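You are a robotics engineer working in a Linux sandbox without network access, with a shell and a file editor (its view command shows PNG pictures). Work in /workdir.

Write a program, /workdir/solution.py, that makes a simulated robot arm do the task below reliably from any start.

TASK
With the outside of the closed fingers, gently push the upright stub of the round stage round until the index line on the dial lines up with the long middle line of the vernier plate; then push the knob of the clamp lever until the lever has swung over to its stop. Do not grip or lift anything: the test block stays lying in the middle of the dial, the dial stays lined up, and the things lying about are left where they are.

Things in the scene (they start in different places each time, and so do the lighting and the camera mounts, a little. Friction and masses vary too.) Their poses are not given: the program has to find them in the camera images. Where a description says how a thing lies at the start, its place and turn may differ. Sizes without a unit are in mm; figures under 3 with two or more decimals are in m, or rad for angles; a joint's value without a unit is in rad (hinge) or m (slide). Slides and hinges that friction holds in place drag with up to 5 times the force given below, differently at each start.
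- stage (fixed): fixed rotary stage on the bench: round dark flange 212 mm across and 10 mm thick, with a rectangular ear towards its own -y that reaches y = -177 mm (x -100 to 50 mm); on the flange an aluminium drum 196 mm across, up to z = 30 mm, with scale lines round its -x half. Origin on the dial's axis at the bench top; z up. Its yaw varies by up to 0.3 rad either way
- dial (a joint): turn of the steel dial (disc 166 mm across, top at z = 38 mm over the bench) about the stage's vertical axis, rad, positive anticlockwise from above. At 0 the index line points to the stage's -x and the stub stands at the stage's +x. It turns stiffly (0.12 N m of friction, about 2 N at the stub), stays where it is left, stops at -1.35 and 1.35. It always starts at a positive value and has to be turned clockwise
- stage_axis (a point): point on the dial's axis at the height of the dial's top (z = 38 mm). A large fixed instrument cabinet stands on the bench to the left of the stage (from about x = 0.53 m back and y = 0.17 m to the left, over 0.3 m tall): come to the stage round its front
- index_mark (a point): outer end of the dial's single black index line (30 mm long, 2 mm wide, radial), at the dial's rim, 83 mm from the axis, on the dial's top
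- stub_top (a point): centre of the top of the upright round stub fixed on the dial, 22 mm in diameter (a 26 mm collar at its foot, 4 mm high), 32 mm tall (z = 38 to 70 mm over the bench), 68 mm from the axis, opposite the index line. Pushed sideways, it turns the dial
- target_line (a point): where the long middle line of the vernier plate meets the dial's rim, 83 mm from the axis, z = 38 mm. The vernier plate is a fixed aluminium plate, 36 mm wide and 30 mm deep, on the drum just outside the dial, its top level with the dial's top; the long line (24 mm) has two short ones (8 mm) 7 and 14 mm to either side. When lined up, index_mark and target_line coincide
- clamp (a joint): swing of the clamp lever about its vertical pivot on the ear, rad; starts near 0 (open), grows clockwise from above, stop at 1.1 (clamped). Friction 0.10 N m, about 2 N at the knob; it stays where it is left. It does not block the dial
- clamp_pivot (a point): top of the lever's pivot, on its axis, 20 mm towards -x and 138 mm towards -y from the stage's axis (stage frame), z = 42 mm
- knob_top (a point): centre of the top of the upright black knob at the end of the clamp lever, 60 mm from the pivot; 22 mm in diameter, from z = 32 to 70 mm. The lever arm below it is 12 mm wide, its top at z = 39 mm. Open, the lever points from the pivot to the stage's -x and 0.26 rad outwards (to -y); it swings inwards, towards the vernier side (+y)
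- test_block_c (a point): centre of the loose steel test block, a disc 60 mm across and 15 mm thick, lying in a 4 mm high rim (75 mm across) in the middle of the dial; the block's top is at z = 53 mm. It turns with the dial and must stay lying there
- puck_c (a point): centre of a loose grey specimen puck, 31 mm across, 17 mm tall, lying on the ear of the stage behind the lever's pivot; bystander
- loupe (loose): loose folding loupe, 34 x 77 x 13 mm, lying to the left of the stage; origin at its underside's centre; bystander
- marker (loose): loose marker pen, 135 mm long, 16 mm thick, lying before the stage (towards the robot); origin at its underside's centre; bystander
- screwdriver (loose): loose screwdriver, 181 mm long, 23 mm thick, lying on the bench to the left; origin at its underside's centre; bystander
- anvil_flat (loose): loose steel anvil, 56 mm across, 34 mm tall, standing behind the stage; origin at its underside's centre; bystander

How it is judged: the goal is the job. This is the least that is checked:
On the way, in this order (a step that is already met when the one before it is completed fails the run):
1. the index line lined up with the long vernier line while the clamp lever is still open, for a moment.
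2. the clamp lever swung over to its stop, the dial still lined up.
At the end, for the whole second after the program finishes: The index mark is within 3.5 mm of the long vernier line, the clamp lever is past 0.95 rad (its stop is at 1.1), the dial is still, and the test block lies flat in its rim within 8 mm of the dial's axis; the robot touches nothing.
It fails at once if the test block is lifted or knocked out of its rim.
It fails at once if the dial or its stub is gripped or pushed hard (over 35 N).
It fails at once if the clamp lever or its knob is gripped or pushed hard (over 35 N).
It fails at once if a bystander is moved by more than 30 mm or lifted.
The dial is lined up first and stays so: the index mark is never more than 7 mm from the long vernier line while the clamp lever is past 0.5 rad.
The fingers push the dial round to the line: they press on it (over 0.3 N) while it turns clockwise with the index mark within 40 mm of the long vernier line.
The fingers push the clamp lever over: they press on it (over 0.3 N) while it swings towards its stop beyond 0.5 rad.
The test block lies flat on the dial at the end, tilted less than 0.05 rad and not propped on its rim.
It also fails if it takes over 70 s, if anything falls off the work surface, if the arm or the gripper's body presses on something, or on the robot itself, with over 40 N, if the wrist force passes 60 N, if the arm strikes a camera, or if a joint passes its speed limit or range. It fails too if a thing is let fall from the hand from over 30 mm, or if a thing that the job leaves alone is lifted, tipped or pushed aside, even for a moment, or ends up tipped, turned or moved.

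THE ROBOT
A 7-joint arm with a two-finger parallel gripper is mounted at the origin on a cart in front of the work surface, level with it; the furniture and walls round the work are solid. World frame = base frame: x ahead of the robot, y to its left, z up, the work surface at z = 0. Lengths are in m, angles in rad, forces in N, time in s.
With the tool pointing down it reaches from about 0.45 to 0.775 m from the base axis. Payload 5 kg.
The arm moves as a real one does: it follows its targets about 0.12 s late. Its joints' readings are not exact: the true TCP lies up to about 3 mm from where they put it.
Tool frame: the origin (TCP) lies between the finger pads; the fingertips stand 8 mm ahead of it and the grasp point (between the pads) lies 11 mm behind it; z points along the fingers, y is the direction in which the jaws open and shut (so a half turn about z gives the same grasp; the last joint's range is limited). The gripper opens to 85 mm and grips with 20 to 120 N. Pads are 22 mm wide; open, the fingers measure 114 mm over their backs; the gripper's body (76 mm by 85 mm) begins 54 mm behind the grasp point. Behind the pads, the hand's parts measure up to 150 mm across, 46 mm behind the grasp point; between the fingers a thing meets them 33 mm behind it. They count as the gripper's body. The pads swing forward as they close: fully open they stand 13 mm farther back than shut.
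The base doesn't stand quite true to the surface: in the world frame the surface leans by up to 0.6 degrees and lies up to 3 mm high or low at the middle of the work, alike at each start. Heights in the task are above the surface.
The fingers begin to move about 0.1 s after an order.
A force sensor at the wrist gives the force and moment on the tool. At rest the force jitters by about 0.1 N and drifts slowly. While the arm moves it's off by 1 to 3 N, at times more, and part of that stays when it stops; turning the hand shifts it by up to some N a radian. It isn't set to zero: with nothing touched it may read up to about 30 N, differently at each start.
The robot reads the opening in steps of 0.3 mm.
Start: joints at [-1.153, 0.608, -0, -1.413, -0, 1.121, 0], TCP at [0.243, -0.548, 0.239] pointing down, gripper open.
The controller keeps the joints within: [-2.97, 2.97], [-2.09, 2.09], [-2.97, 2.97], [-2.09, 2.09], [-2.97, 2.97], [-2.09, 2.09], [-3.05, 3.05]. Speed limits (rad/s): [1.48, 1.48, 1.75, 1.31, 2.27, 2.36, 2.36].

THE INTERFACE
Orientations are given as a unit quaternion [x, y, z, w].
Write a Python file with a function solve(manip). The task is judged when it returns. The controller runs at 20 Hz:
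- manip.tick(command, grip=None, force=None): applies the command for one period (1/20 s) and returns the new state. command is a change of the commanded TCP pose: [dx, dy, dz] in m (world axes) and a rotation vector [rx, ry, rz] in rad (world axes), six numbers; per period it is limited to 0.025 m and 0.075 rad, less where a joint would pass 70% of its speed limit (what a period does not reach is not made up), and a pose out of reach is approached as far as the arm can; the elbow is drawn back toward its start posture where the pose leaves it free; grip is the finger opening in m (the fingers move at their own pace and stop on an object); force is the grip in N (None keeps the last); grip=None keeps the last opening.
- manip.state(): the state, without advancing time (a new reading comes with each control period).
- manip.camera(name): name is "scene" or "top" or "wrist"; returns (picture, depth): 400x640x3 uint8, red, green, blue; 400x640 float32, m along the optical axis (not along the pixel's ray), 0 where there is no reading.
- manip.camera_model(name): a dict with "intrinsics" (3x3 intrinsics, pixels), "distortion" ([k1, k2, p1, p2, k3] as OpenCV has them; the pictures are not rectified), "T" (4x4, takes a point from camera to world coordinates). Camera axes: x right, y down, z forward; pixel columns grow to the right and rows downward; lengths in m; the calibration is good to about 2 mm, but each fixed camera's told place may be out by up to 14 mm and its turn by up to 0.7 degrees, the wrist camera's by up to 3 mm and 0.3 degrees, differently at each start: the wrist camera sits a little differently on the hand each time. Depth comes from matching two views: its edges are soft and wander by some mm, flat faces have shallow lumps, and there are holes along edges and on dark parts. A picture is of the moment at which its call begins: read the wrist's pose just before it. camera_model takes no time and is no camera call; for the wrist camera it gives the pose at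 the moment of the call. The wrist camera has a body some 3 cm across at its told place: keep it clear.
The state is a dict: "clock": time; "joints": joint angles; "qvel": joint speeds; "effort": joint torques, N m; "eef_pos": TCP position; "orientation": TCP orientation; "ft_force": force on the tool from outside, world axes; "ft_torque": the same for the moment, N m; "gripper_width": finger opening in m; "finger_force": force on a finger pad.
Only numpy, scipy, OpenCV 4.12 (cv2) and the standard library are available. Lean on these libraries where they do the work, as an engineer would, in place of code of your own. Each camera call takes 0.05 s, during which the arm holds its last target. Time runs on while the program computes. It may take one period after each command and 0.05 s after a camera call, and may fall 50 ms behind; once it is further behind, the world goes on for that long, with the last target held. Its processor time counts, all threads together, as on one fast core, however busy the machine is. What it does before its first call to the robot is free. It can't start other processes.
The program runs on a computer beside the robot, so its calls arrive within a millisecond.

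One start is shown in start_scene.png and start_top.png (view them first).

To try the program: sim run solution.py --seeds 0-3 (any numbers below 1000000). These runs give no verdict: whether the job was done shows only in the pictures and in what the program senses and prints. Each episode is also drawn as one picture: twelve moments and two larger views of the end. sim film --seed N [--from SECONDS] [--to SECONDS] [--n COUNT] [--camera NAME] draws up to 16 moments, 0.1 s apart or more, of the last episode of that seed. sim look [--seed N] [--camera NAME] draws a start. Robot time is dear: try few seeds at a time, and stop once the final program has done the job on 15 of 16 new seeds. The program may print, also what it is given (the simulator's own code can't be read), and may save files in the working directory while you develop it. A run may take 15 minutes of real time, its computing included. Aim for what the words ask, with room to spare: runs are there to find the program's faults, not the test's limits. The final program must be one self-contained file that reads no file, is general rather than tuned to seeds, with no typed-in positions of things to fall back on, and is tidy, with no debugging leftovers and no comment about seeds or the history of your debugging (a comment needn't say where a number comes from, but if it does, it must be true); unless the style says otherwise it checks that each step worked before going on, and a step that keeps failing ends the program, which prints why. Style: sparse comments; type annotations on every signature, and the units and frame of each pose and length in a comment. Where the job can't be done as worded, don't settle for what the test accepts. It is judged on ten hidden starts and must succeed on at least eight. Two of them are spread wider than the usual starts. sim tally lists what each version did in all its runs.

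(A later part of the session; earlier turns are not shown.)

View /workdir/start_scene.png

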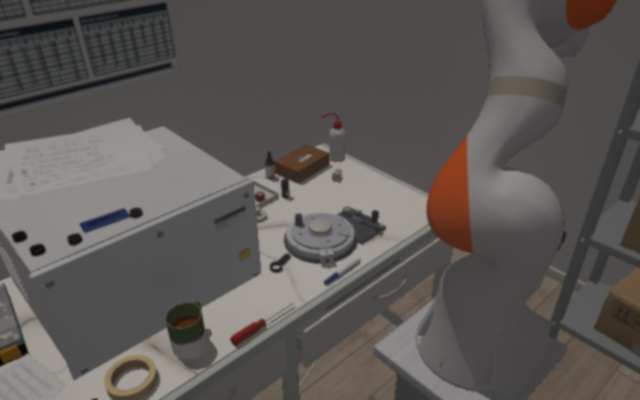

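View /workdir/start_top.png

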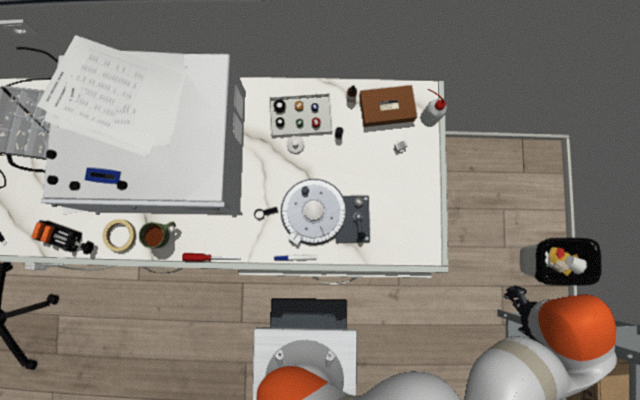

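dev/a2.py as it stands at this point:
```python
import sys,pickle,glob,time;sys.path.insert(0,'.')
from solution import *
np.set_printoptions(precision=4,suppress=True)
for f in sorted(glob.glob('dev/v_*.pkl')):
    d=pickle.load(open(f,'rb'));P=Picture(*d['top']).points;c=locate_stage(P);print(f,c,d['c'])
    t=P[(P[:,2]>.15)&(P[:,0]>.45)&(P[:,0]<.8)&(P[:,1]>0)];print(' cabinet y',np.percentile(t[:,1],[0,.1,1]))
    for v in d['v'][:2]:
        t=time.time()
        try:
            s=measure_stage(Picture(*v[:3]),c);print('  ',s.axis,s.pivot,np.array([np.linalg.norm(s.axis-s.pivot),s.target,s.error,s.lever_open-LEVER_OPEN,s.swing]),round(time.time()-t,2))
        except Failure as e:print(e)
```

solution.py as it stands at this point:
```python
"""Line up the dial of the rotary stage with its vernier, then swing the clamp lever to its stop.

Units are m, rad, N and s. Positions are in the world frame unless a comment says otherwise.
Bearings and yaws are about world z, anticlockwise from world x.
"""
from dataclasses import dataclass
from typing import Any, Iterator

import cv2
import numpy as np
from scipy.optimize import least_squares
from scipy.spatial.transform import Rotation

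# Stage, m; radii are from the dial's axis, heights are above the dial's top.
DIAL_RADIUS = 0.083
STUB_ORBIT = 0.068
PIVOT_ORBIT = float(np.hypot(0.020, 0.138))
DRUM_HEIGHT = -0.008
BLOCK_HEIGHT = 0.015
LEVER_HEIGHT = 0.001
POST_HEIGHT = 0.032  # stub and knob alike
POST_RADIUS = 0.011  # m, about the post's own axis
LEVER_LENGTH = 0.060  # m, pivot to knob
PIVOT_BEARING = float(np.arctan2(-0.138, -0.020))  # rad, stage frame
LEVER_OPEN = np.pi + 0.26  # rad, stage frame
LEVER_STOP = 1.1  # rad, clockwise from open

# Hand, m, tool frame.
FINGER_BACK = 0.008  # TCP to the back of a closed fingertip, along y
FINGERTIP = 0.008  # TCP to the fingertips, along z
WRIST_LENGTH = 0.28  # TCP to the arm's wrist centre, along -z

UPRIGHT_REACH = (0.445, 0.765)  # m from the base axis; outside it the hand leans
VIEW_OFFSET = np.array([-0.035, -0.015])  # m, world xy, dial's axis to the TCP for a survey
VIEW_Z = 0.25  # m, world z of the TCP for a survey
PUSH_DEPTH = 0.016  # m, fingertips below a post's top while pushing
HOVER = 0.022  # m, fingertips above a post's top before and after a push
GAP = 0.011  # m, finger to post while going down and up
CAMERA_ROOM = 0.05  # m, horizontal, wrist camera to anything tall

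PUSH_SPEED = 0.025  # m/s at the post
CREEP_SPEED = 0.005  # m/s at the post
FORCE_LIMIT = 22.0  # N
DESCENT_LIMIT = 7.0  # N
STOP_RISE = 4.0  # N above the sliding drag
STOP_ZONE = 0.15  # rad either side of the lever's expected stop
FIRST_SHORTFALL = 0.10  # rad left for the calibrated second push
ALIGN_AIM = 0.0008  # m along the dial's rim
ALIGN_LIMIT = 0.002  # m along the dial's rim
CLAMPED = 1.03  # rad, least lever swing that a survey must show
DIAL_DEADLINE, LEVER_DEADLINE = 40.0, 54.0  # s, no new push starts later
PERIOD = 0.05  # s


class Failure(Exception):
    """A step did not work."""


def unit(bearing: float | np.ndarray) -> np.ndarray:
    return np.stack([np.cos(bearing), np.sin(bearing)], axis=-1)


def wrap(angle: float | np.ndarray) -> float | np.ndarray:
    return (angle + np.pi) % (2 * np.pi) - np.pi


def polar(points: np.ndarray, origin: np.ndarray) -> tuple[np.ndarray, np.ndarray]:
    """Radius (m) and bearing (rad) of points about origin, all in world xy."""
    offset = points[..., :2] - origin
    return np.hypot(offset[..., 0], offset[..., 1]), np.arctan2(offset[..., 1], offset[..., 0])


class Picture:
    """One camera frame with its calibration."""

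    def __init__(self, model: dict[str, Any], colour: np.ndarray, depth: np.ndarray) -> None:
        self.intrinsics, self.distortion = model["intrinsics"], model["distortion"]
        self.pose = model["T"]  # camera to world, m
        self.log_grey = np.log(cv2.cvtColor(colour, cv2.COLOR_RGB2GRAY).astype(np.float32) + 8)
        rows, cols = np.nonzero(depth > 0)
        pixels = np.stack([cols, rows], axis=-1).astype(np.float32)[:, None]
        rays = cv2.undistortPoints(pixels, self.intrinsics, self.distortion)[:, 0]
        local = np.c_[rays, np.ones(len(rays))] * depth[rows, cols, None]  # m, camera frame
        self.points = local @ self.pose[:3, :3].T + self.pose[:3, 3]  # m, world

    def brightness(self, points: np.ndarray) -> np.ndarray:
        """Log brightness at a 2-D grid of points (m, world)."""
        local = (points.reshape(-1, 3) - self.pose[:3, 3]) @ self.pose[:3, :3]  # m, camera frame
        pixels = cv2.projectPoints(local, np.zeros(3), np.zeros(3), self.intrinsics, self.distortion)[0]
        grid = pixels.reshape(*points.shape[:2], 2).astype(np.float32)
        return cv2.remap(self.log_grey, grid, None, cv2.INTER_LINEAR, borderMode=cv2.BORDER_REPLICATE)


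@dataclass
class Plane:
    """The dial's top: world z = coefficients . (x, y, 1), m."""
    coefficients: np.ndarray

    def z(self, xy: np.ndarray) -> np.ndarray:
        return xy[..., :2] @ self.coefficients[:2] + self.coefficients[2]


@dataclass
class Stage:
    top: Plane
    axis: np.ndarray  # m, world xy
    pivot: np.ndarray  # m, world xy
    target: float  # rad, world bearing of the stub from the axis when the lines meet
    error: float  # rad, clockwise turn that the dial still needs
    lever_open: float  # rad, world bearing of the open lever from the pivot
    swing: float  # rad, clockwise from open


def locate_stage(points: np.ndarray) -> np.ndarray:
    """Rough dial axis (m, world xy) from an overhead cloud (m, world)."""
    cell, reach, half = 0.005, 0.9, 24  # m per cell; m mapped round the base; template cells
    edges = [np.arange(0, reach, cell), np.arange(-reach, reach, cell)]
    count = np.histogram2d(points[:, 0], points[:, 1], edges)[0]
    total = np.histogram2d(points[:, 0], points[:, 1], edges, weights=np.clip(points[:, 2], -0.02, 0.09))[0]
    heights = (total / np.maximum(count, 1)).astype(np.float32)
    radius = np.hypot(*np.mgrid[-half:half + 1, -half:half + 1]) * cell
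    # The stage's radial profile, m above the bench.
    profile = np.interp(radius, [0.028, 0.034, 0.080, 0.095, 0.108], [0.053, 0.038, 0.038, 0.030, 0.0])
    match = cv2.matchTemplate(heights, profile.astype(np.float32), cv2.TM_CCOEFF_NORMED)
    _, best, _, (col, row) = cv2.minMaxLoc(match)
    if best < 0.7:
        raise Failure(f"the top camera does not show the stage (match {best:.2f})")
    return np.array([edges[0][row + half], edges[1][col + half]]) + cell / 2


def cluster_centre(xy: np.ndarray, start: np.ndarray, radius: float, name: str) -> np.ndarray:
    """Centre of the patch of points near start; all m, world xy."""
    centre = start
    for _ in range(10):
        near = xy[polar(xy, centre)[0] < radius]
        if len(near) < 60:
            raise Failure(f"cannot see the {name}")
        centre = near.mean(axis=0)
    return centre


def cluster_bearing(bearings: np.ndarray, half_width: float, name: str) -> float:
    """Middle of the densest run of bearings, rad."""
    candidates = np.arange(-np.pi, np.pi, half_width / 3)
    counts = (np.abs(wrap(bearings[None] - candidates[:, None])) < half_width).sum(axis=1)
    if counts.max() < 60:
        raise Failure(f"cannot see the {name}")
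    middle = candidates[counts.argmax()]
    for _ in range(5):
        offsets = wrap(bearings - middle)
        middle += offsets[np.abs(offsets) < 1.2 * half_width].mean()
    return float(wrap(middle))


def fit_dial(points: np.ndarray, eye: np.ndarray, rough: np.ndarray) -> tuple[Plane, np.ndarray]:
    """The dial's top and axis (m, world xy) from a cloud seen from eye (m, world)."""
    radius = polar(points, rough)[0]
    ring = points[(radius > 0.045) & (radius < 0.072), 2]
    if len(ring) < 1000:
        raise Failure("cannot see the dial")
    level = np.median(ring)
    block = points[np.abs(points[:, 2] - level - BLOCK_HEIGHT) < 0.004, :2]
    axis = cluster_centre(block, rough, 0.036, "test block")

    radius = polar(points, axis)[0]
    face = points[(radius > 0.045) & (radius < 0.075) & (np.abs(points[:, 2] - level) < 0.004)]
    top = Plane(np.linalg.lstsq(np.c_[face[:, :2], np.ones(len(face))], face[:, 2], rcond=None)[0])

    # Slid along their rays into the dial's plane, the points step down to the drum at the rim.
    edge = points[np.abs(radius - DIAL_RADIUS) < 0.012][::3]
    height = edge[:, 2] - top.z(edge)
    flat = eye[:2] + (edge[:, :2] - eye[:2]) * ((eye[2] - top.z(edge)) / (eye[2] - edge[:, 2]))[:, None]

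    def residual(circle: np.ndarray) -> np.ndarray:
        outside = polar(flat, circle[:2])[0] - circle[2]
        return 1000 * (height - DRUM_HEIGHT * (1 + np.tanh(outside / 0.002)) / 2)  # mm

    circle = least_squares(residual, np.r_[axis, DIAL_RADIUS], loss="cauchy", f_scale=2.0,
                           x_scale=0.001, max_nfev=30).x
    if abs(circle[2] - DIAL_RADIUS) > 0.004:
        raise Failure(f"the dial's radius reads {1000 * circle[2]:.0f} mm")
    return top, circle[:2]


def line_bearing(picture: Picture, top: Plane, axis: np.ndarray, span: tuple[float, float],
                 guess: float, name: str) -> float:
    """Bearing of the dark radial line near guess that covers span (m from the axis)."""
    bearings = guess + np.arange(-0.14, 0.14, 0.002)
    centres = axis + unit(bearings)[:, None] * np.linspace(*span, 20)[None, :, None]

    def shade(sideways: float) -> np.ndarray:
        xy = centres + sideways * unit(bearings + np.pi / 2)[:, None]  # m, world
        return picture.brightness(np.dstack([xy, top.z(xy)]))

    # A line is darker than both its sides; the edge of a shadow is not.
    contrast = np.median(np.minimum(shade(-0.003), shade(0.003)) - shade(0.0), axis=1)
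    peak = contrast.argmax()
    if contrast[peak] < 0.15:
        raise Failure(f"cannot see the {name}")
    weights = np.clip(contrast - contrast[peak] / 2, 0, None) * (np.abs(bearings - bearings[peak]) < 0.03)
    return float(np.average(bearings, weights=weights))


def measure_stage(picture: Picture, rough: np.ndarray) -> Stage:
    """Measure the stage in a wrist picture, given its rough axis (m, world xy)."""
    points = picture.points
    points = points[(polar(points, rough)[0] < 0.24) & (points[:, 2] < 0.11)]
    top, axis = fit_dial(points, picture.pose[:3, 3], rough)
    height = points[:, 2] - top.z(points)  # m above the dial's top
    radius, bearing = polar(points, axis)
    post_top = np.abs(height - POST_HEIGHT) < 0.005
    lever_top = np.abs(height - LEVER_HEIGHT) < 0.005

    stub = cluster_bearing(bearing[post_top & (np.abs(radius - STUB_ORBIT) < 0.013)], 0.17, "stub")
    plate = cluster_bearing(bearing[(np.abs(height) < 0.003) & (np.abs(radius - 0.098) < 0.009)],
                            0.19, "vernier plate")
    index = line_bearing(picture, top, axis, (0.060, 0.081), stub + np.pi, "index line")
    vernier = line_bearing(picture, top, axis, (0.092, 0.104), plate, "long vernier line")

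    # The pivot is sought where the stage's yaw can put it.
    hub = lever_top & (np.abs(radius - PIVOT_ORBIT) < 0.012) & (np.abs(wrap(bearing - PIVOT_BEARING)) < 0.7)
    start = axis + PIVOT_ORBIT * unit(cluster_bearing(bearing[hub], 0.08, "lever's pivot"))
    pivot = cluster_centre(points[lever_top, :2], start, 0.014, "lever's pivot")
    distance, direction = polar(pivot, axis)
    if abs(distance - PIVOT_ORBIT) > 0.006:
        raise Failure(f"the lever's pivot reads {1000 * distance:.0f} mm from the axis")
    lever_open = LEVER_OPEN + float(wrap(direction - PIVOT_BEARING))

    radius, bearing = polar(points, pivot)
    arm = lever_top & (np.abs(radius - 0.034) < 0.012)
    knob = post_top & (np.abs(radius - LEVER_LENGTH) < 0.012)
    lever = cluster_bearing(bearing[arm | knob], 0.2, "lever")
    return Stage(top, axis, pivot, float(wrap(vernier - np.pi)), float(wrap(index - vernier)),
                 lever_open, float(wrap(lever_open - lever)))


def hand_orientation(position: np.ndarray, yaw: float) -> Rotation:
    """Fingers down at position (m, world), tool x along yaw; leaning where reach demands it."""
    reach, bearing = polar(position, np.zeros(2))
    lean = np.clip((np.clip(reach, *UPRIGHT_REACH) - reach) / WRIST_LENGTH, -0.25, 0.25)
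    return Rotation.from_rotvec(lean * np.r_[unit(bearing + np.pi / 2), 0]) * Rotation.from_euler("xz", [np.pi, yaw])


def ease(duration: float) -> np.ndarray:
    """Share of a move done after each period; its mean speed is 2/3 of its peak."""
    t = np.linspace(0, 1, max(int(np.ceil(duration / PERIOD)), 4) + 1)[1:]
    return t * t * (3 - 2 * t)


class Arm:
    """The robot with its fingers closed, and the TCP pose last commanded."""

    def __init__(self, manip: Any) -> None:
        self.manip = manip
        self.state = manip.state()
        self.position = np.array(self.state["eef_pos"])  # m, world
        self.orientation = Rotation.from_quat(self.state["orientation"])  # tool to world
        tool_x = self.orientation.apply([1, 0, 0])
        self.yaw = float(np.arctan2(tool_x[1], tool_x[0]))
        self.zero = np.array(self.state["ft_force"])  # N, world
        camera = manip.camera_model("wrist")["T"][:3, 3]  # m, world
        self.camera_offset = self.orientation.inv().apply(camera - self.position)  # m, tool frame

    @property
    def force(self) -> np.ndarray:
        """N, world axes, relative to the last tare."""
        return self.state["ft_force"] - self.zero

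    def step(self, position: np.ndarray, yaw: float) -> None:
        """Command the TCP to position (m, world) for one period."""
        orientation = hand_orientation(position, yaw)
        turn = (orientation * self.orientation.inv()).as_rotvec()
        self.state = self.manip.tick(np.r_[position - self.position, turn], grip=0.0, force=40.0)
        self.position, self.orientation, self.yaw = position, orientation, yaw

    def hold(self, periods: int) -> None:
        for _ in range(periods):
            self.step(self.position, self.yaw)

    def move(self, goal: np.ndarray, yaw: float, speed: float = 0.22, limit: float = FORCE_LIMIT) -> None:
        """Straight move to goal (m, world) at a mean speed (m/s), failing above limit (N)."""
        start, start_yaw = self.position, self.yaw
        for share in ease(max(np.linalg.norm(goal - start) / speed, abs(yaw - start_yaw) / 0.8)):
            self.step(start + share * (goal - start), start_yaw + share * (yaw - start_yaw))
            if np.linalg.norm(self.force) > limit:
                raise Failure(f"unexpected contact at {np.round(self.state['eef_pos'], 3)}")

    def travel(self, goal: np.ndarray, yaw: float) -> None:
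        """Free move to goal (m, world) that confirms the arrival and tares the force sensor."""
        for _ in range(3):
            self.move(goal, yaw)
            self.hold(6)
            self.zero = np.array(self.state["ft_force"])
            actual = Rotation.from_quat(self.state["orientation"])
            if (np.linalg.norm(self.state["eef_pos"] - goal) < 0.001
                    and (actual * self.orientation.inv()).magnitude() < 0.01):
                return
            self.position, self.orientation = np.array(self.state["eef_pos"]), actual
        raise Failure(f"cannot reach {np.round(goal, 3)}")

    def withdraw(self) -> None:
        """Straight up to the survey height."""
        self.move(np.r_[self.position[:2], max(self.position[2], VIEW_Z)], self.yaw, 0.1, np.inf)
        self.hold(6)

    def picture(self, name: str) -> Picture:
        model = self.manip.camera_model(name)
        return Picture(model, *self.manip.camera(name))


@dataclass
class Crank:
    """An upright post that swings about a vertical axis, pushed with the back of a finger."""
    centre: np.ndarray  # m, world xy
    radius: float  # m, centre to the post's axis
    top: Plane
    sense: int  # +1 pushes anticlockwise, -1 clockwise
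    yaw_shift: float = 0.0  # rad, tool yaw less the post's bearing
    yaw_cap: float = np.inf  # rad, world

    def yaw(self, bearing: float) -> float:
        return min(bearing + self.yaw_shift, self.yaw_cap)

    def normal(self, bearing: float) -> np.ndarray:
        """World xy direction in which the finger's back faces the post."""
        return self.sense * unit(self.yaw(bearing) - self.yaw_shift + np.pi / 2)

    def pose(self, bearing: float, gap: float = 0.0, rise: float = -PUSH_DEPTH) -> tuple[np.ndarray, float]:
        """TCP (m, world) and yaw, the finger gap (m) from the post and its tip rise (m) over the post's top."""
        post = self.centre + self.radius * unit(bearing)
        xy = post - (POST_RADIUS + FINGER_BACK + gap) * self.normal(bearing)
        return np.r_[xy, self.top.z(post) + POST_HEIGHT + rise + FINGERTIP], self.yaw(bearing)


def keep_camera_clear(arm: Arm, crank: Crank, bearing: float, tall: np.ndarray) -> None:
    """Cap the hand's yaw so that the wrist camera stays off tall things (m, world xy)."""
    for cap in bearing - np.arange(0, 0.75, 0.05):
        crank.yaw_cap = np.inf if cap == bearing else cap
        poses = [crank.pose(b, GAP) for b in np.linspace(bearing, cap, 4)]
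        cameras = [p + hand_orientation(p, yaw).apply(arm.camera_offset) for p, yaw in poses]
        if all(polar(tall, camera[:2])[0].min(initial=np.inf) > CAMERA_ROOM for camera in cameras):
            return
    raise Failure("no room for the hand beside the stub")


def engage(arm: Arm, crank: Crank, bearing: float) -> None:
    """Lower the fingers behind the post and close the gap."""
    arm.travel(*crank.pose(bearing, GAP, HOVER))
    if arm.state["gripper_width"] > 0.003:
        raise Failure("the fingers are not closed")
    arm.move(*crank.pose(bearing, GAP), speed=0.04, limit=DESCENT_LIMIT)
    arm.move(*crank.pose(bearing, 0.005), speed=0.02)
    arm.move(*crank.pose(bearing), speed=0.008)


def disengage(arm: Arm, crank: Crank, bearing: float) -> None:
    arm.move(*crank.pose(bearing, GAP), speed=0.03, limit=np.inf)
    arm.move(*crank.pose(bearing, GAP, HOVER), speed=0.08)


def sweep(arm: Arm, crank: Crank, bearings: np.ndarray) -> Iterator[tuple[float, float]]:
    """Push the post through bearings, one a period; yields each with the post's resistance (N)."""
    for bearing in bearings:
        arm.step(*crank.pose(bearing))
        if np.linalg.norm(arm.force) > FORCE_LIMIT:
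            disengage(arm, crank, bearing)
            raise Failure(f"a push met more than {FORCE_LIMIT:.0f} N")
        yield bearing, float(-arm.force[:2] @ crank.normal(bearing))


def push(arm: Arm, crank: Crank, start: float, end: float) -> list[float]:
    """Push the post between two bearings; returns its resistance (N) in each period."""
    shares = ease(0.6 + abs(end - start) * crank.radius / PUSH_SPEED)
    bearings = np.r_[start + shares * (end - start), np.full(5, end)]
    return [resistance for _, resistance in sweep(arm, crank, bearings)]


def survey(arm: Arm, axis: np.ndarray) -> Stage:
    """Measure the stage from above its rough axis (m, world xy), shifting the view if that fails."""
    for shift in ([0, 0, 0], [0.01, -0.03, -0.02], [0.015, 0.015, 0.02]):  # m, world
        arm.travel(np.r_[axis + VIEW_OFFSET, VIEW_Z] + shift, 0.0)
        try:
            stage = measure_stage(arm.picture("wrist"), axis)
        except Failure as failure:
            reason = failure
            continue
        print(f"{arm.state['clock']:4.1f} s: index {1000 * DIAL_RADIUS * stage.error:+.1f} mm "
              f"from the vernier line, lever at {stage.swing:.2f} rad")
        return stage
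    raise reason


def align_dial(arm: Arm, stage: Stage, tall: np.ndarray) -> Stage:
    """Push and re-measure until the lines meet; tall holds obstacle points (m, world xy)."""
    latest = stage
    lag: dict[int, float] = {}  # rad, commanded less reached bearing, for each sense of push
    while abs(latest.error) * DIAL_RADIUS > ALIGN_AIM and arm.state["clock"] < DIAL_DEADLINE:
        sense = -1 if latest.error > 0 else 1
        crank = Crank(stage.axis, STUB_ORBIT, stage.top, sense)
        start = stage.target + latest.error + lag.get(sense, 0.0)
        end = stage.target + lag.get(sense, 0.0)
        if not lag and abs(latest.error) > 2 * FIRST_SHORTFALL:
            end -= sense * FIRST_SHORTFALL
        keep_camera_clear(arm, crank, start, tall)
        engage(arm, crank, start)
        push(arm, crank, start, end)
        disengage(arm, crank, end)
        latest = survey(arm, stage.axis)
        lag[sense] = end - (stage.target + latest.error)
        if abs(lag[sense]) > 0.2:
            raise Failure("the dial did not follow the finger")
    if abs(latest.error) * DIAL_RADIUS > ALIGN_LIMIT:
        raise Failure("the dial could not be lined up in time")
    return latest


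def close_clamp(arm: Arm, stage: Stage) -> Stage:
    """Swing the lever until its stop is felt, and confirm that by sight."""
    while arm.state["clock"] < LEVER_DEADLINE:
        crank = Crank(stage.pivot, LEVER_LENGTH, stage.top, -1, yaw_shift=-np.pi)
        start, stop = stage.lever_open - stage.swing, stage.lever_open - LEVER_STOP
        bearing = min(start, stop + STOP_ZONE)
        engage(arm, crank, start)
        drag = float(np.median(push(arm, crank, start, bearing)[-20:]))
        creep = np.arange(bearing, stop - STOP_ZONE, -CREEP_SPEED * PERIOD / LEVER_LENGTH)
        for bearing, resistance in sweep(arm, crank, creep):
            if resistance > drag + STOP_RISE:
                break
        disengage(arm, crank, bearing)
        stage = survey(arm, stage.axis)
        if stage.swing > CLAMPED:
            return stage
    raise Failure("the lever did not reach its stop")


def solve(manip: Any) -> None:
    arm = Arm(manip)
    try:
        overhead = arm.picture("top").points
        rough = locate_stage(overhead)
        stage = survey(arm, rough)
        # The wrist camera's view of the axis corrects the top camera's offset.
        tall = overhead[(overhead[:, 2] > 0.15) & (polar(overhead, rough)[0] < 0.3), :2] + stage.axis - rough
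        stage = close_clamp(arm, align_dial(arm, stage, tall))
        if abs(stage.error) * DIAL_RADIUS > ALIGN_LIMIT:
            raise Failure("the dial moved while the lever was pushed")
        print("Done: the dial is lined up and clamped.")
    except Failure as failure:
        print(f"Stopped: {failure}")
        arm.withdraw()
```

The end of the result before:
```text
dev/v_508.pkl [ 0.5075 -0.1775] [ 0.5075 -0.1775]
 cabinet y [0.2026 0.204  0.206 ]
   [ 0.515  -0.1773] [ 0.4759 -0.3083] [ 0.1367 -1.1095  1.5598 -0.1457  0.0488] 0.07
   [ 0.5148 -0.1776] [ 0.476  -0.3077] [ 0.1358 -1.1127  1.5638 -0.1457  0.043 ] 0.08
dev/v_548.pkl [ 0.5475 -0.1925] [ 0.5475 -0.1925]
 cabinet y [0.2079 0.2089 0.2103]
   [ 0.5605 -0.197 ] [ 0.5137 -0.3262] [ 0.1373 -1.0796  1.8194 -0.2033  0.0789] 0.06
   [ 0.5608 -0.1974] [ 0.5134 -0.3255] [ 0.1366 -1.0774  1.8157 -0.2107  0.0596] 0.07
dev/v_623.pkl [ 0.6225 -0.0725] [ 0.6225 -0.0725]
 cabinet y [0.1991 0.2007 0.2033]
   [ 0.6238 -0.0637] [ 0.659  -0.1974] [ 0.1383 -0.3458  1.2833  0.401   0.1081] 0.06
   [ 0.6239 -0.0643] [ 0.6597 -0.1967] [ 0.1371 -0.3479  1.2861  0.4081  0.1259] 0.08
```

```bash
cd /workdir; cat > dev/a3.py <<'E'
import sys,pickle,glob,time;sys.path.insert(0,'.')
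from solution import *
rows=[]
for f in sorted(glob.glob('dev/v_*.pkl')):
    d=pickle.load(open(f,'rb'));v=d['v'][0];p=Picture(*v[:3]);s=measure_stage(p,d['c'])
    P=p.points;h=P[:,2]-s.top.z(P);k=(polar(P,s.pivot)[0]<.09)&(h<.06)
    px=lambda xy:(np.array([200,130])-(xy[...,::-1]-s.pivot[::-1])*4000).astype(int)
    im=np.zeros((480,480,3),'u1');col=cv2.applyColorMap(np.clip((h[k]+.015)/.05*255,0,255).astype('u1'),cv2.COLORMAP_JET)[:,0]
    for q,c in zip(px(P[k,:2]),col):cv2.circle(im,tuple(map(int,q)),1,tuple(map(int,c)),-1)
    cv2.circle(im,(200,130),52,(255,255,255));cv2.circle(im,tuple(map(int,px(s.pivot+.06*unit(s.lever_open-s.swing)))),44,(255,255,255))
    rows.append(im)
    for lo in (-.004,-.002,0,.001,.002,.003):
        try: c=cluster_centre(P[(h>lo)&(h<.007),:2],s.pivot,.014,'');print(lo,((c-s.pivot)*1000).round(1),round(np.linalg.norm(c-s.axis)*1000,1))
        except Failure: print(lo,'none')
cv2.imwrite('z.png',np.hstack(rows))
E
python3 dev/a3.py
```

View /workdir/z.png

```text
-0.004 [-0.1 -0.2] 137.0
-0.002 [-0.6 -0.5] 137.4
0 [-0.8 -0.8] 137.7
0.001 [-0.7 -0.9] 137.8
0.002 [-0.6 -0.9] 137.8
0.003 [-0.3 -1. ] 137.8
-0.004 [-0.1 -0.1] 137.5
-0.002 [-0.5 -0.2] 137.7
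0 [-0.6 -0.3] 137.9
0.001 [-0.6 -0.5] 138.0
0.002 [-0.4 -0.4] 137.9
0.003 [-0.4 -0.7] 138.1
-0.004 [ 0.1 -0.1] 138.4
-0.002 [-0.2 -0.3] 138.5
0 [-0.2 -0.5] 138.7
0.001 [-0.3 -0.6] 138.8
0.002 [-0.1 -0.5] 138.7
0.003 [-0.  -0.5] 138.7
```

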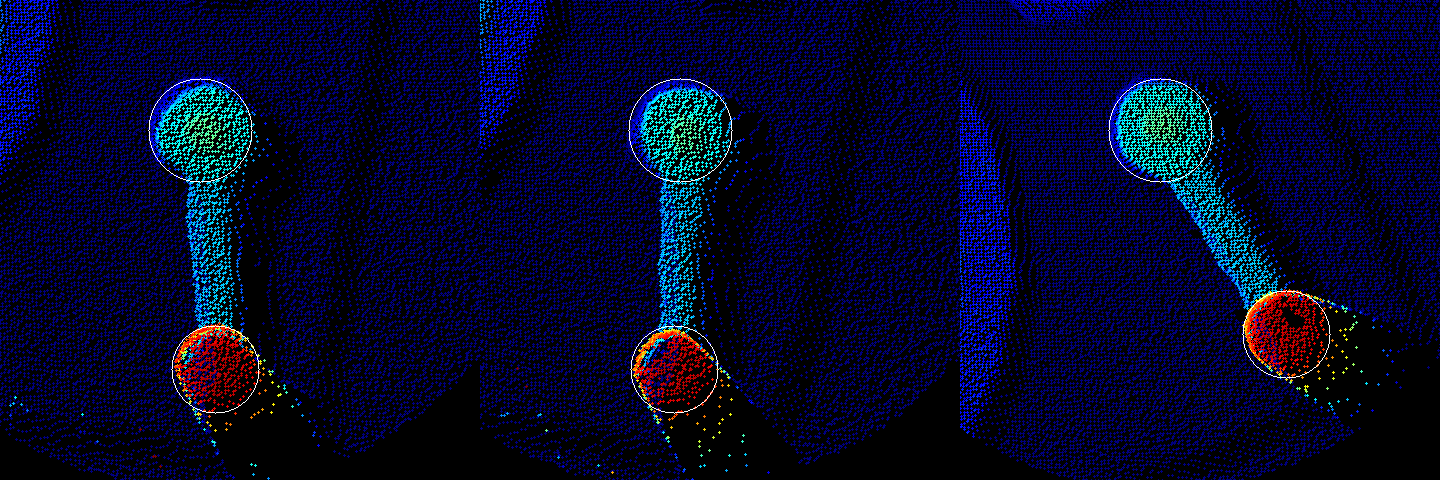

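```bash
cd /workdir; cat > dev/tail.py <<'E'

_solve=solve
def solve(manip):
    import pickle,time
    log={'t':[],'p':[]}
    class M:
        def tick(s,*a,**k):
            r=manip.tick(*a,**k);log['t'].append(r);return r
        def state(s):return manip.state()
        def camera_model(s,n):return manip.camera_model(n)
        def camera(s,n):
            m=manip.camera_model(n);r=manip.camera(n);log['p'].append((m,)+tuple(r));return r
    try:_solve(M())
    finally:
        name='/workdir/dev/log_%d.pkl'%(time.time()*1000%1e9);print(name)
        pickle.dump(log,open(name,'wb'))
E
cat solution.py dev/tail.py > dev/logged.py; sim run dev/logged.py --seeds 5-6
cat > dev/plot.py <<'E'
import sys,pickle,glob,cv2,numpy as np
rows=[]
for f in sorted(glob.glob('dev/log_*.pkl'))[-int(sys.argv[1]):]:
    L=pickle.load(open(f,'rb'));t=np.array([s['clock'] for s in L['t']]);F=np.array([s['ft_force'] for s in L['t']]);F-=F[90];z=np.array([s['eef_pos'][2] for s in L['t']])
    im=np.full((300,1920,3),255,'u1')
    for n in range(-15,30,5):cv2.line(im,(0,200-n*8),(1920,200-n*8),(210,210,210));cv2.putText(im,str(n),(0,200-n*8),0,.4,(0,0,0))
    for s in range(0,48,2):cv2.putText(im,str(s),(s*40,295),0,.4,(0,0,0))
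    for y,c in((np.hypot(F[:,0],F[:,1]),(0,0,255)),(F[:,2],(255,0,0)),(z*80,(0,160,0))):cv2.polylines(im,[np.c_[t*40,200-y*8].astype('i4')],False,c)
    p=[q[1][...,::-1] for q in L['p']];rows+=[im,np.hstack([p[1],p[2],p[-1]])]
    print(f,max(s['finger_force'] for s in L['t']))
cv2.imwrite('z.png',np.vstack(rows))
E
python3 dev/plot.py 2
```

View /workdir/z.png

```text
seed 5: ran (30.8 s, 0.05 s of it while the program computed)
  peaks (forces smoothed over 0.04 s; joint_speed as a share of its limit): {'wrist_N': 13.46, 'joint_speed': 0.45}
  printed:
     2.3 s: index +129.7 mm from the vernier line, lever at 0.05 rad
    12.8 s: index +6.3 mm from the vernier line, lever at 0.05 rad
    20.2 s: index -0.2 mm from the vernier line, lever at 0.04 rad
    29.4 s: index +0.0 mm from the vernier line, lever at 1.06 rad
    Done: the dial is lined up and clamped.
    /workdir/dev/log_222288633.pkl
seed 6: ran (29.81 s, 0.06 s of it while the program computed)
  peaks (forces smoothed over 0.04 s; joint_speed as a share of its limit): {'wrist_N': 11.92, 'joint_speed': 0.46}
  printed:
     3.0 s: index +106.8 mm from the vernier line, lever at 0.12 rad
    12.7 s: index +4.9 mm from the vernier line, lever at 0.10 rad
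    18.9 s: index -0.3 mm from the vernier line, lever at 0.11 rad
    28.4 s: index -0.3 mm from the vernier line, lever at 1.06 rad
    Done: the dial is lined up and clamped.
    /workdir/dev/log_222286272.pkl
seed 5 drawn, picture: /workdir/pics/film_6_5.png
seed 6 drawn, picture: /workdir/pics/film_6_6.png
2 run
dev/log_222286272.pkl 5.249446928501129
dev/log_222288633.pkl 5.952853835478891
```

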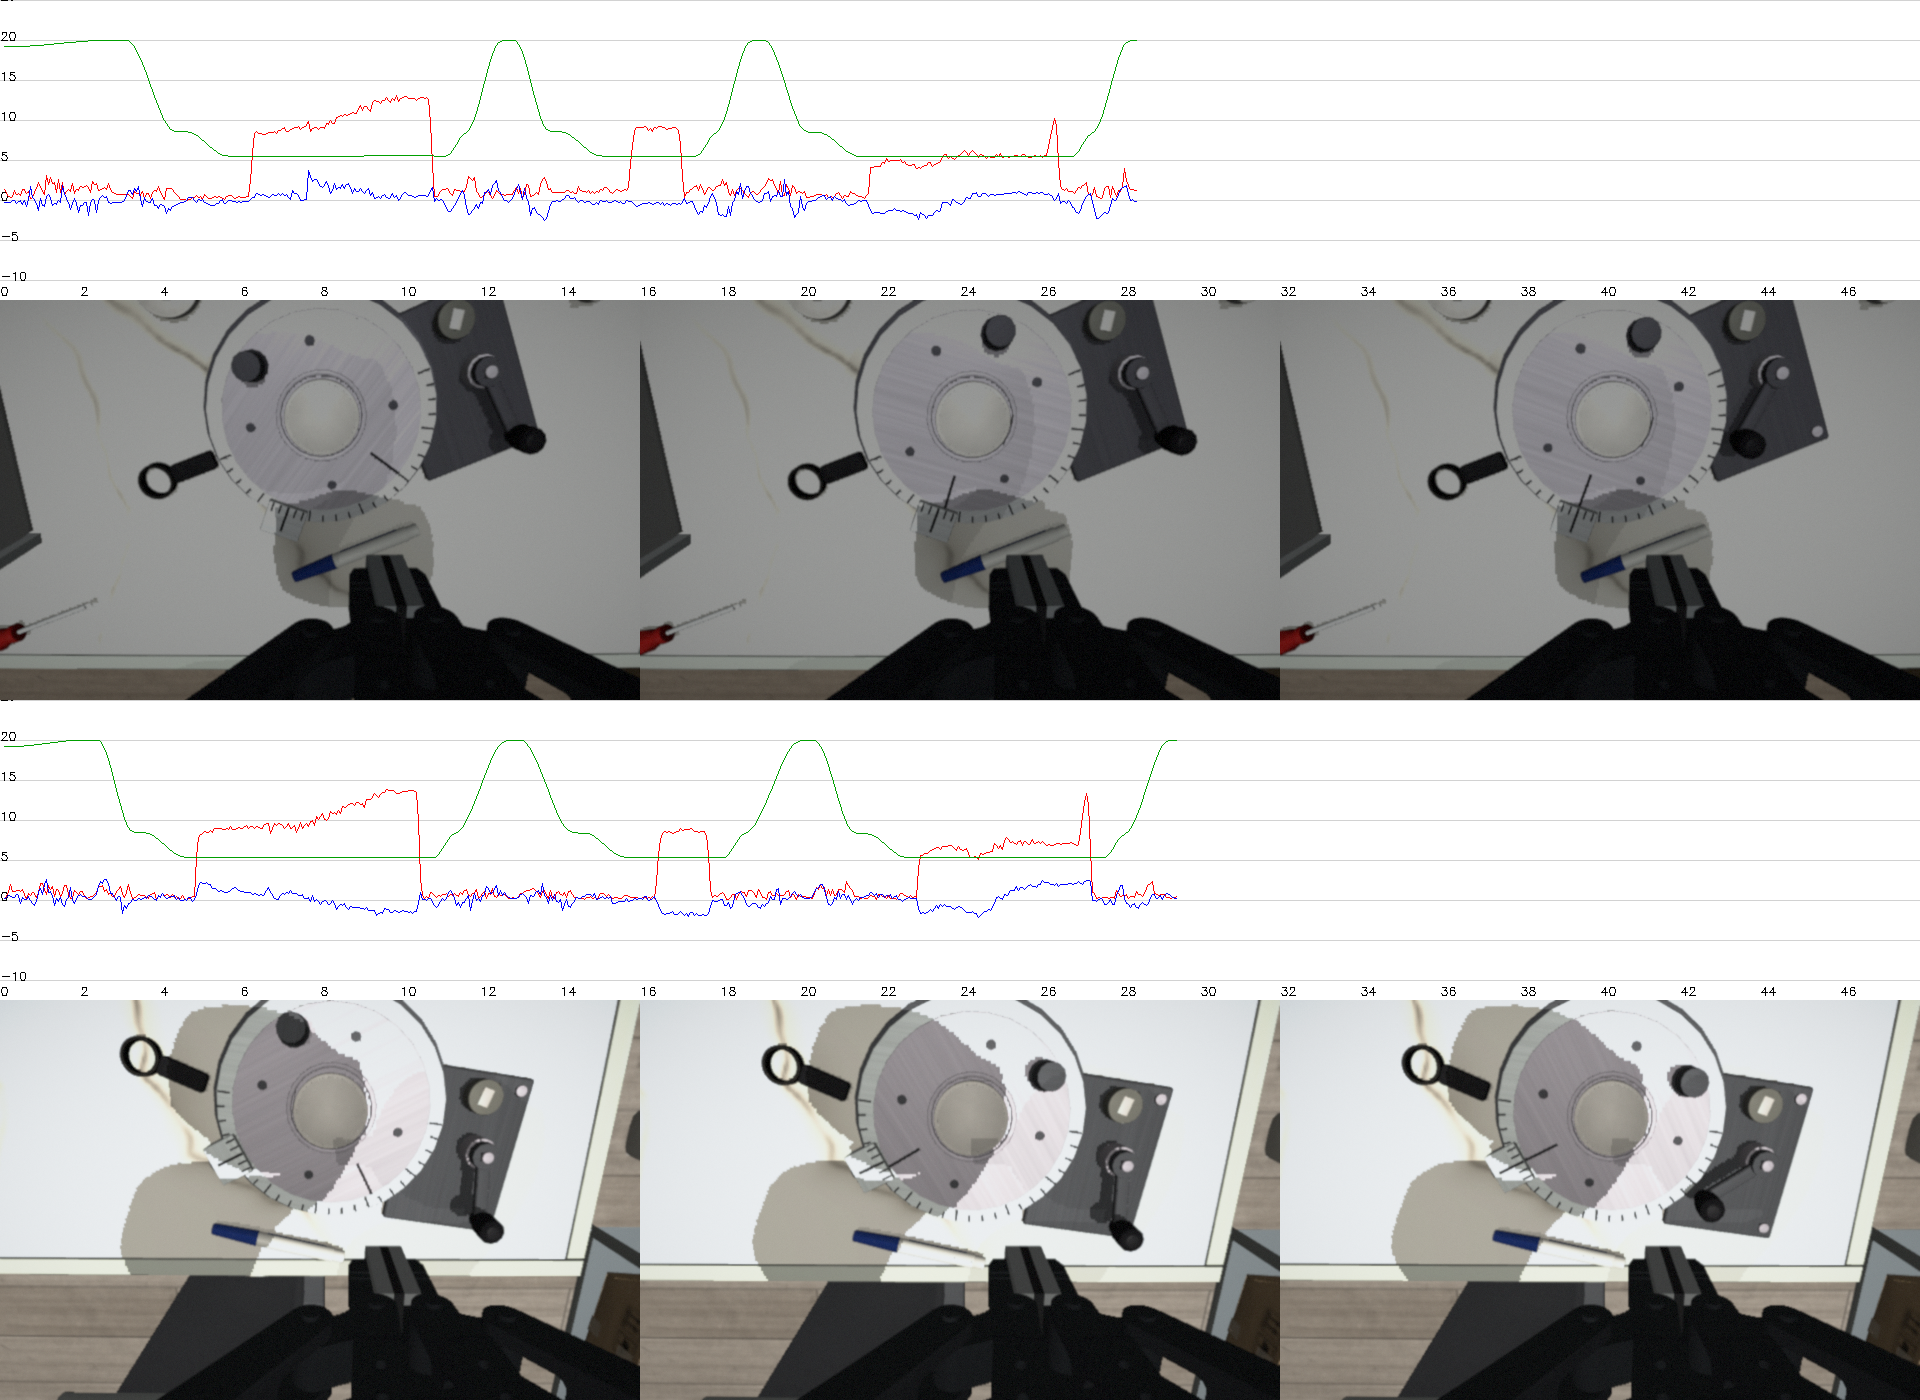

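```bash
cd /workdir; cat > dev/a4.py <<'E'
import sys,pickle,glob;sys.path.insert(0,'.')
from solution import *
for f in sorted(glob.glob('dev/log_*.pkl')):
    L=pickle.load(open(f,'rb'));c=locate_stage(Picture(*L['p'][0]).points)
    print([round(s['finger_force'],1) for s in L['t'][::20]])
    for q in (L['p'][1],L['p'][-1]):
        p=Picture(*q);s=measure_stage(p,c);P=p.points;h=P[:,2]-s.top.z(P);o=[]
        for pv in (s.pivot,s.axis+PIVOT_ORBIT*unit(polar(s.pivot,s.axis)[1])):
            r,b=polar(P,pv)
            for k in ((abs(h-.001)<.005)&(abs(r-.034)<.012),(abs(h-.001)<.0025)&(abs(r-.034)<.012),(abs(h-.032)<.005)&(abs(r-.06)<.012),(abs(h-.032)<.002)&(abs(r-.06)<.012)):
                o.append((round(wrap(s.lever_open-cluster_bearing(b[k],.2,'')),3),int(k.sum())))
        print(round(s.swing,3),round(np.linalg.norm(s.pivot-s.axis),4),[(float(a),b) for a,b in o])
E
python3 dev/a4.py; sim film --seed 6 --from 5 --to 27 --n 12 --camera wrist
```

```text
[0.0, 0.0, 0.0, 0.0, 0.0, 0.0, 0.0, 4.1, 4.4, 4.4, 4.2, 0.0, 0.0, 0.0, 0.0, 0.0, 4.0, 0.0, 0.0, 0.0, 0.0, 0.0, 2.0, 1.9, 2.2, 2.1, 3.3, 0.0, 0.0]
0.125 0.1373 [(0.113, 403), (0.113, 373), (0.136, 367), (0.12, 239), (0.176, 401), (0.177, 372), (0.172, 367), (0.155, 239)]
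1.06 0.1357 [(1.035, 404), (1.034, 373), (1.081, 400), (1.064, 258), (1.122, 399), (1.121, 367), (1.13, 400), (1.113, 258)]
[0.0, 0.0, 0.0, 0.0, 0.0, 4.2, 4.3, 4.4, 4.5, 4.7, 4.6, 0.0, 0.0, 0.0, 0.0, 0.0, 0.0, 4.1, 0.0, 0.0, 0.0, 0.0, 0.0, 2.2, 2.1, 2.6, 2.6, 2.2, 0.0, 0.0]
0.048 0.1363 [(0.036, 320), (0.031, 288), (0.056, 388), (0.042, 244), (0.128, 318), (0.125, 287), (0.107, 388), (0.093, 244)]
1.062 0.1346 [(1.04, 349), (1.036, 324), (1.08, 333), (1.065, 235), (1.152, 347), (1.148, 319), (1.143, 333), (1.129, 235)]
picture: /workdir/pics/part_0_6.png
```

```bash
cd /workdir; cat > dev/a5.py <<'E'
import sys,pickle,glob;sys.path.insert(0,'.')
from solution import *
ims=[]
V=[]
for f in sorted(glob.glob('dev/log_*.pkl')):
    L=pickle.load(open(f,'rb'));c=locate_stage(Picture(*L['p'][0]).points);V+=[(L['p'][1],c),(L['p'][-1],c)]
d=pickle.load(open('dev/v_548.pkl','rb'));V+=[(d['v'][0][:3],d['c'])]
for q,c in V:
    p=Picture(*q);s=measure_stage(p,c);P=p.points;h=P[:,2]-s.top.z(P)
    xy=s.pivot+np.dstack(np.mgrid[-40:41,-40:41])*.0005
    g=p.brightness(np.dstack([xy,s.top.z(xy)+.004]))
    r=np.hypot(*np.mgrid[-18:19,-18:19])*.0005
    m=cv2.matchTemplate(g,(r<.005).astype('f4'),cv2.TM_CCOEFF_NORMED,mask=(r<.009).astype('f4'))
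    _,b,_,(j,i)=cv2.minMaxLoc(m);pv=xy[i+18,j+18]
    out=[round(b,2),((pv-s.pivot)*1e3).round(1),round(np.linalg.norm(pv-s.axis)*1e3,1)]
    lo=LEVER_OPEN+wrap(polar(pv,s.axis)[1]-PIVOT_BEARING);rr,bb=polar(P,pv)
    out+=[round(float(wrap(lo-cluster_bearing(bb[k],.2,''))),3) for k in ((abs(h-.001)<.005)&(abs(rr-.034)<.012),(abs(h-.032)<.005)&(abs(rr-.06)<.012),(abs(h-.032)<.0025)&(abs(rr-.06)<.012))]
    for R,t in ((.014,.003),(.012,.005),(.012,.003)):
        out.append(((cluster_centre(P[abs(h-.002)<t,:2],s.pivot,R,'')-pv)*1e3).round(1))
    print(*out)
    ims.append(cv2.resize(cv2.normalize(g,None,0,255,cv2.NORM_MINMAX).astype('u1')[::-1,::-1],None,fx=3,fy=3))
cv2.imwrite('z.png',np.hstack(ims))
E
python3 dev/a5.py
```

View /workdir/z.png

View /workdir/pics/part_0_6.png

```text
0.93 [ 0. -4.] 141.2 0.206 0.19 0.178 [-0.1  3.6] [0.3 5.1] [0.9 6.4]
0.94 [ 1. -5.] 140.8 1.158 1.148 1.134 [-1.1  4.8] [-0.3  5.5] [-2.2  6.9]
0.93 [-2.5 -4. ] 140.8 0.143 0.115 0.103 [1.8 3.8] [3.3 4.4] [3.5 5.2]
0.93 [-2.5 -5.5] 140.6 1.189 1.16 1.149 [2.2 5.8] [3.6 5.6] [2.3 7.8]
0.94 [-2.5 -2.5] 140.5 0.15 0.113 0.109 [1.9 2.3] [3.4 2.9] [3.5 2.9]
```

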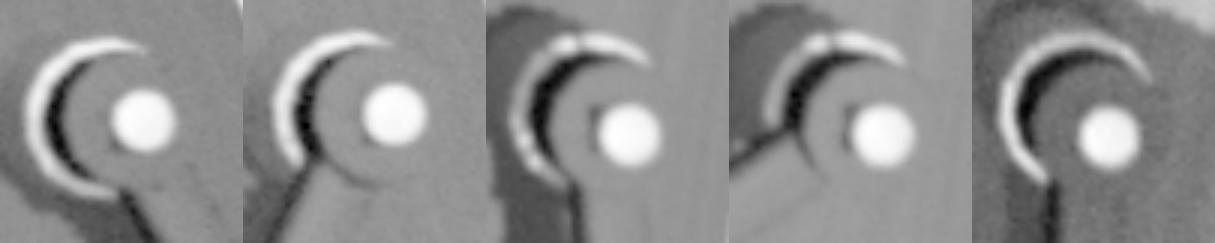

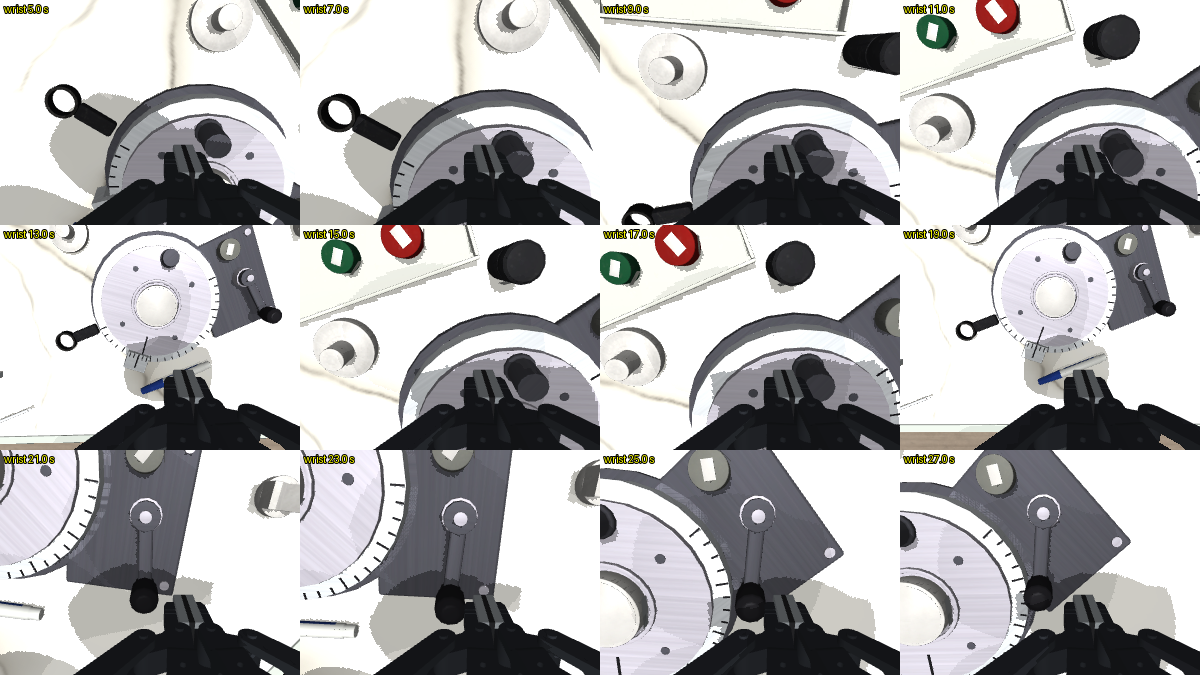

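```bash
cd /workdir; python3 - <<'E'
s=open('solution.py').read()
s=s.replace('''def measure_stage(''','''def screw_centre(picture: Picture, top: Plane, guess: np.ndarray) -> np.ndarray:
    """Centre of the pivot's bright head near guess; both m, world xy."""
    cell, half, search = 0.0005, 18, 44  # m per cell; template cells; searched cells
    xy = guess + np.dstack(np.mgrid[-search:search + 1, -search:search + 1]) * cell
    patch = picture.brightness(np.dstack([xy, top.z(xy) + PIVOT_HEIGHT]))
    radius = np.hypot(*np.mgrid[-half:half + 1, -half:half + 1]) * cell
    match = cv2.matchTemplate(patch, (radius < 0.005).astype(np.float32), cv2.TM_CCOEFF_NORMED,
                              mask=(radius < half * cell).astype(np.float32))
    _, best, _, (col, row) = cv2.minMaxLoc(np.nan_to_num(match, posinf=0, neginf=0))
    if best < 0.6:
        raise Failure("cannot see the lever's pivot")
    return xy[row + half, col + half]


def measure_stage(''')
s=s.replace('''LEVER_HEIGHT = 0.001
''','''LEVER_HEIGHT = 0.001
PIVOT_HEIGHT = 0.004
''')
s=s.replace('''    height = points[:, 2] - top.z(points)  # m above the dial's top
''','''    # Only the highest point of each 1.5 mm cell is kept, so that side walls pull no centre aside.
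    points = points[np.argsort(-points[:, 2])]
    cells = np.floor(points[:, :2] / 0.0015).astype(int)
    points = points[np.unique(cells[:, 0] * 4096 + cells[:, 1], return_index=True)[1]]
    height = points[:, 2] - top.z(points)  # m above the dial's top
''')
s=s.replace('''    pivot = cluster_centre(points[lever_top, :2], start, 0.014, "lever's pivot")
    distance, direction = polar(pivot, axis)
''','''    distance, direction = polar(screw_centre(picture, top, start), axis)
''')
s=s.replace('''    lever_open = LEVER_OPEN + float''','''    pivot = axis + PIVOT_ORBIT * unit(direction)
    lever_open = LEVER_OPEN + float''')
s=s.replace("counts.max() < 60","counts.max() < 30")
open('solution.py','w').write(s)
E
cat > dev/a6.py <<'E'
import sys,pickle,glob,time;sys.path.insert(0,'.')
import solution
from solution import *
cb=solution.cluster_bearing
def w(b,h,n):
    r=cb(b,h,n);print(n[:7],int((abs(wrap(b-r))<h).sum()),end=' ');return r
solution.cluster_bearing=w
np.set_printoptions(precision=4,suppress=True)
for f in sorted(glob.glob('dev/log_*.pkl')):
    L=pickle.load(open(f,'rb'));c=locate_stage(Picture(*L['p'][0]).points)
    for q in L['p'][1:]:
        s=measure_stage(Picture(*q),c);print('  ',s.axis,np.array([s.target,s.error*83,s.lever_open-LEVER_OPEN,s.swing]))
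E
python3 dev/a6.py; python3 dev/a2.py
```

```bash
cd /workdir; for s in $(seq 10 49); do sim look --seed $s --camera top >/dev/null; done; python3 -c "
import cv2,numpy as np
a=[]
for i in range(10,50):
    m=cv2.imread(f'pics/look_{i}.png')[70:290,210:450].copy();cv2.putText(m,str(i),(2,20),0,.7,(0,0,255),2);a.append(m)
cv2.imwrite('z.png',np.vstack([np.hstack(a[i:i+8]) for i in range(0,40,8)]))"
```

View /workdir/z.png

```text
stub 164 vernier 284 lever's 172 lever 239    [ 0.6233 -0.0636] [ -0.3447 106.7906   0.4034   0.1447]
stub 166 vernier 274 lever's 169 lever 246    [ 0.6234 -0.0636] [-0.3454  4.9259  0.4038  0.1431]
stub 158 vernier 282 lever's 171 lever 239    [ 0.6235 -0.0635] [-0.3446 -0.2731  0.4019  0.1446]
stub 155 vernier 278 lever's 165 lever 255    [ 0.6233 -0.0636] [-0.3454 -0.3251  0.4031  1.1018]
stub 170 vernier 285 lever's 172 lever 255    [ 0.5147 -0.1769] [ -1.1079 129.6803  -0.151    0.0831]
stub 170 vernier 280 lever's 162 lever 256    [ 0.5145 -0.1767] [-1.1116  6.3013 -0.1503  0.0856]
stub 172 vernier 280 lever's 161 lever 233    [ 0.5146 -0.1768] [-1.1105 -0.228  -0.1513  0.0744]
stub 177 vernier 278 lever's 170 lever 252    [ 0.5145 -0.1767] [-1.1123  0.0004 -0.153   1.13  ]
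dev/v_508.pkl [ 0.5075 -0.1775] [ 0.5075 -0.1775]
 cabinet y [0.2026 0.204  0.206 ]
   [ 0.515  -0.1773] [ 0.4742 -0.3106] [ 0.1394 -1.1095  1.5598 -0.1528  0.0845] 0.08
   [ 0.5148 -0.1776] [ 0.474 -0.311] [ 0.1394 -1.1128  1.5638 -0.1529  0.0838] 0.09
dev/v_548.pkl [ 0.5475 -0.1925] [ 0.5475 -0.1925]
 cabinet y [0.2079 0.2089 0.2103]
   [ 0.5605 -0.197 ] [ 0.5113 -0.3275] [ 0.1394 -1.0796  1.8195 -0.2164  0.0891] 0.08
   [ 0.5608 -0.1974] [ 0.5124 -0.3281] [ 0.1394 -1.0774  1.8157 -0.2111  0.0984] 0.09
dev/v_623.pkl [ 0.6225 -0.0725] [ 0.6225 -0.0725]
 cabinet y [0.1991 0.2007 0.2033]
   [ 0.6238 -0.0637] [ 0.6595 -0.1985] [ 0.1394 -0.3458  1.2833  0.4025  0.1238] 0.08
   [ 0.6239 -0.0643] [ 0.6595 -0.1991] [ 0.1394 -0.348   1.2862  0.4024  0.1489] 0.09
```

```text
[ WARN:0@0.258] global loadsave.cpp:275 findDecoder imread_('pics/look_47.png'): can't open/read file: check file path/integrity
Traceback (most recent call last):
  File "<string>", line 5, in <module>
    m=cv2.imread(f'pics/look_{i}.png')[70:290,210:450].copy();cv2.putText(m,str(i),(2,20),0,.7,(0,0,255),2);a.append(m)
      ~~~~~~~~~~~~~~~~~~~~~~~~~~~~~~~~^^^^^^^^^^^^^^^^
TypeError: 'NoneType' object is not subscriptable
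```

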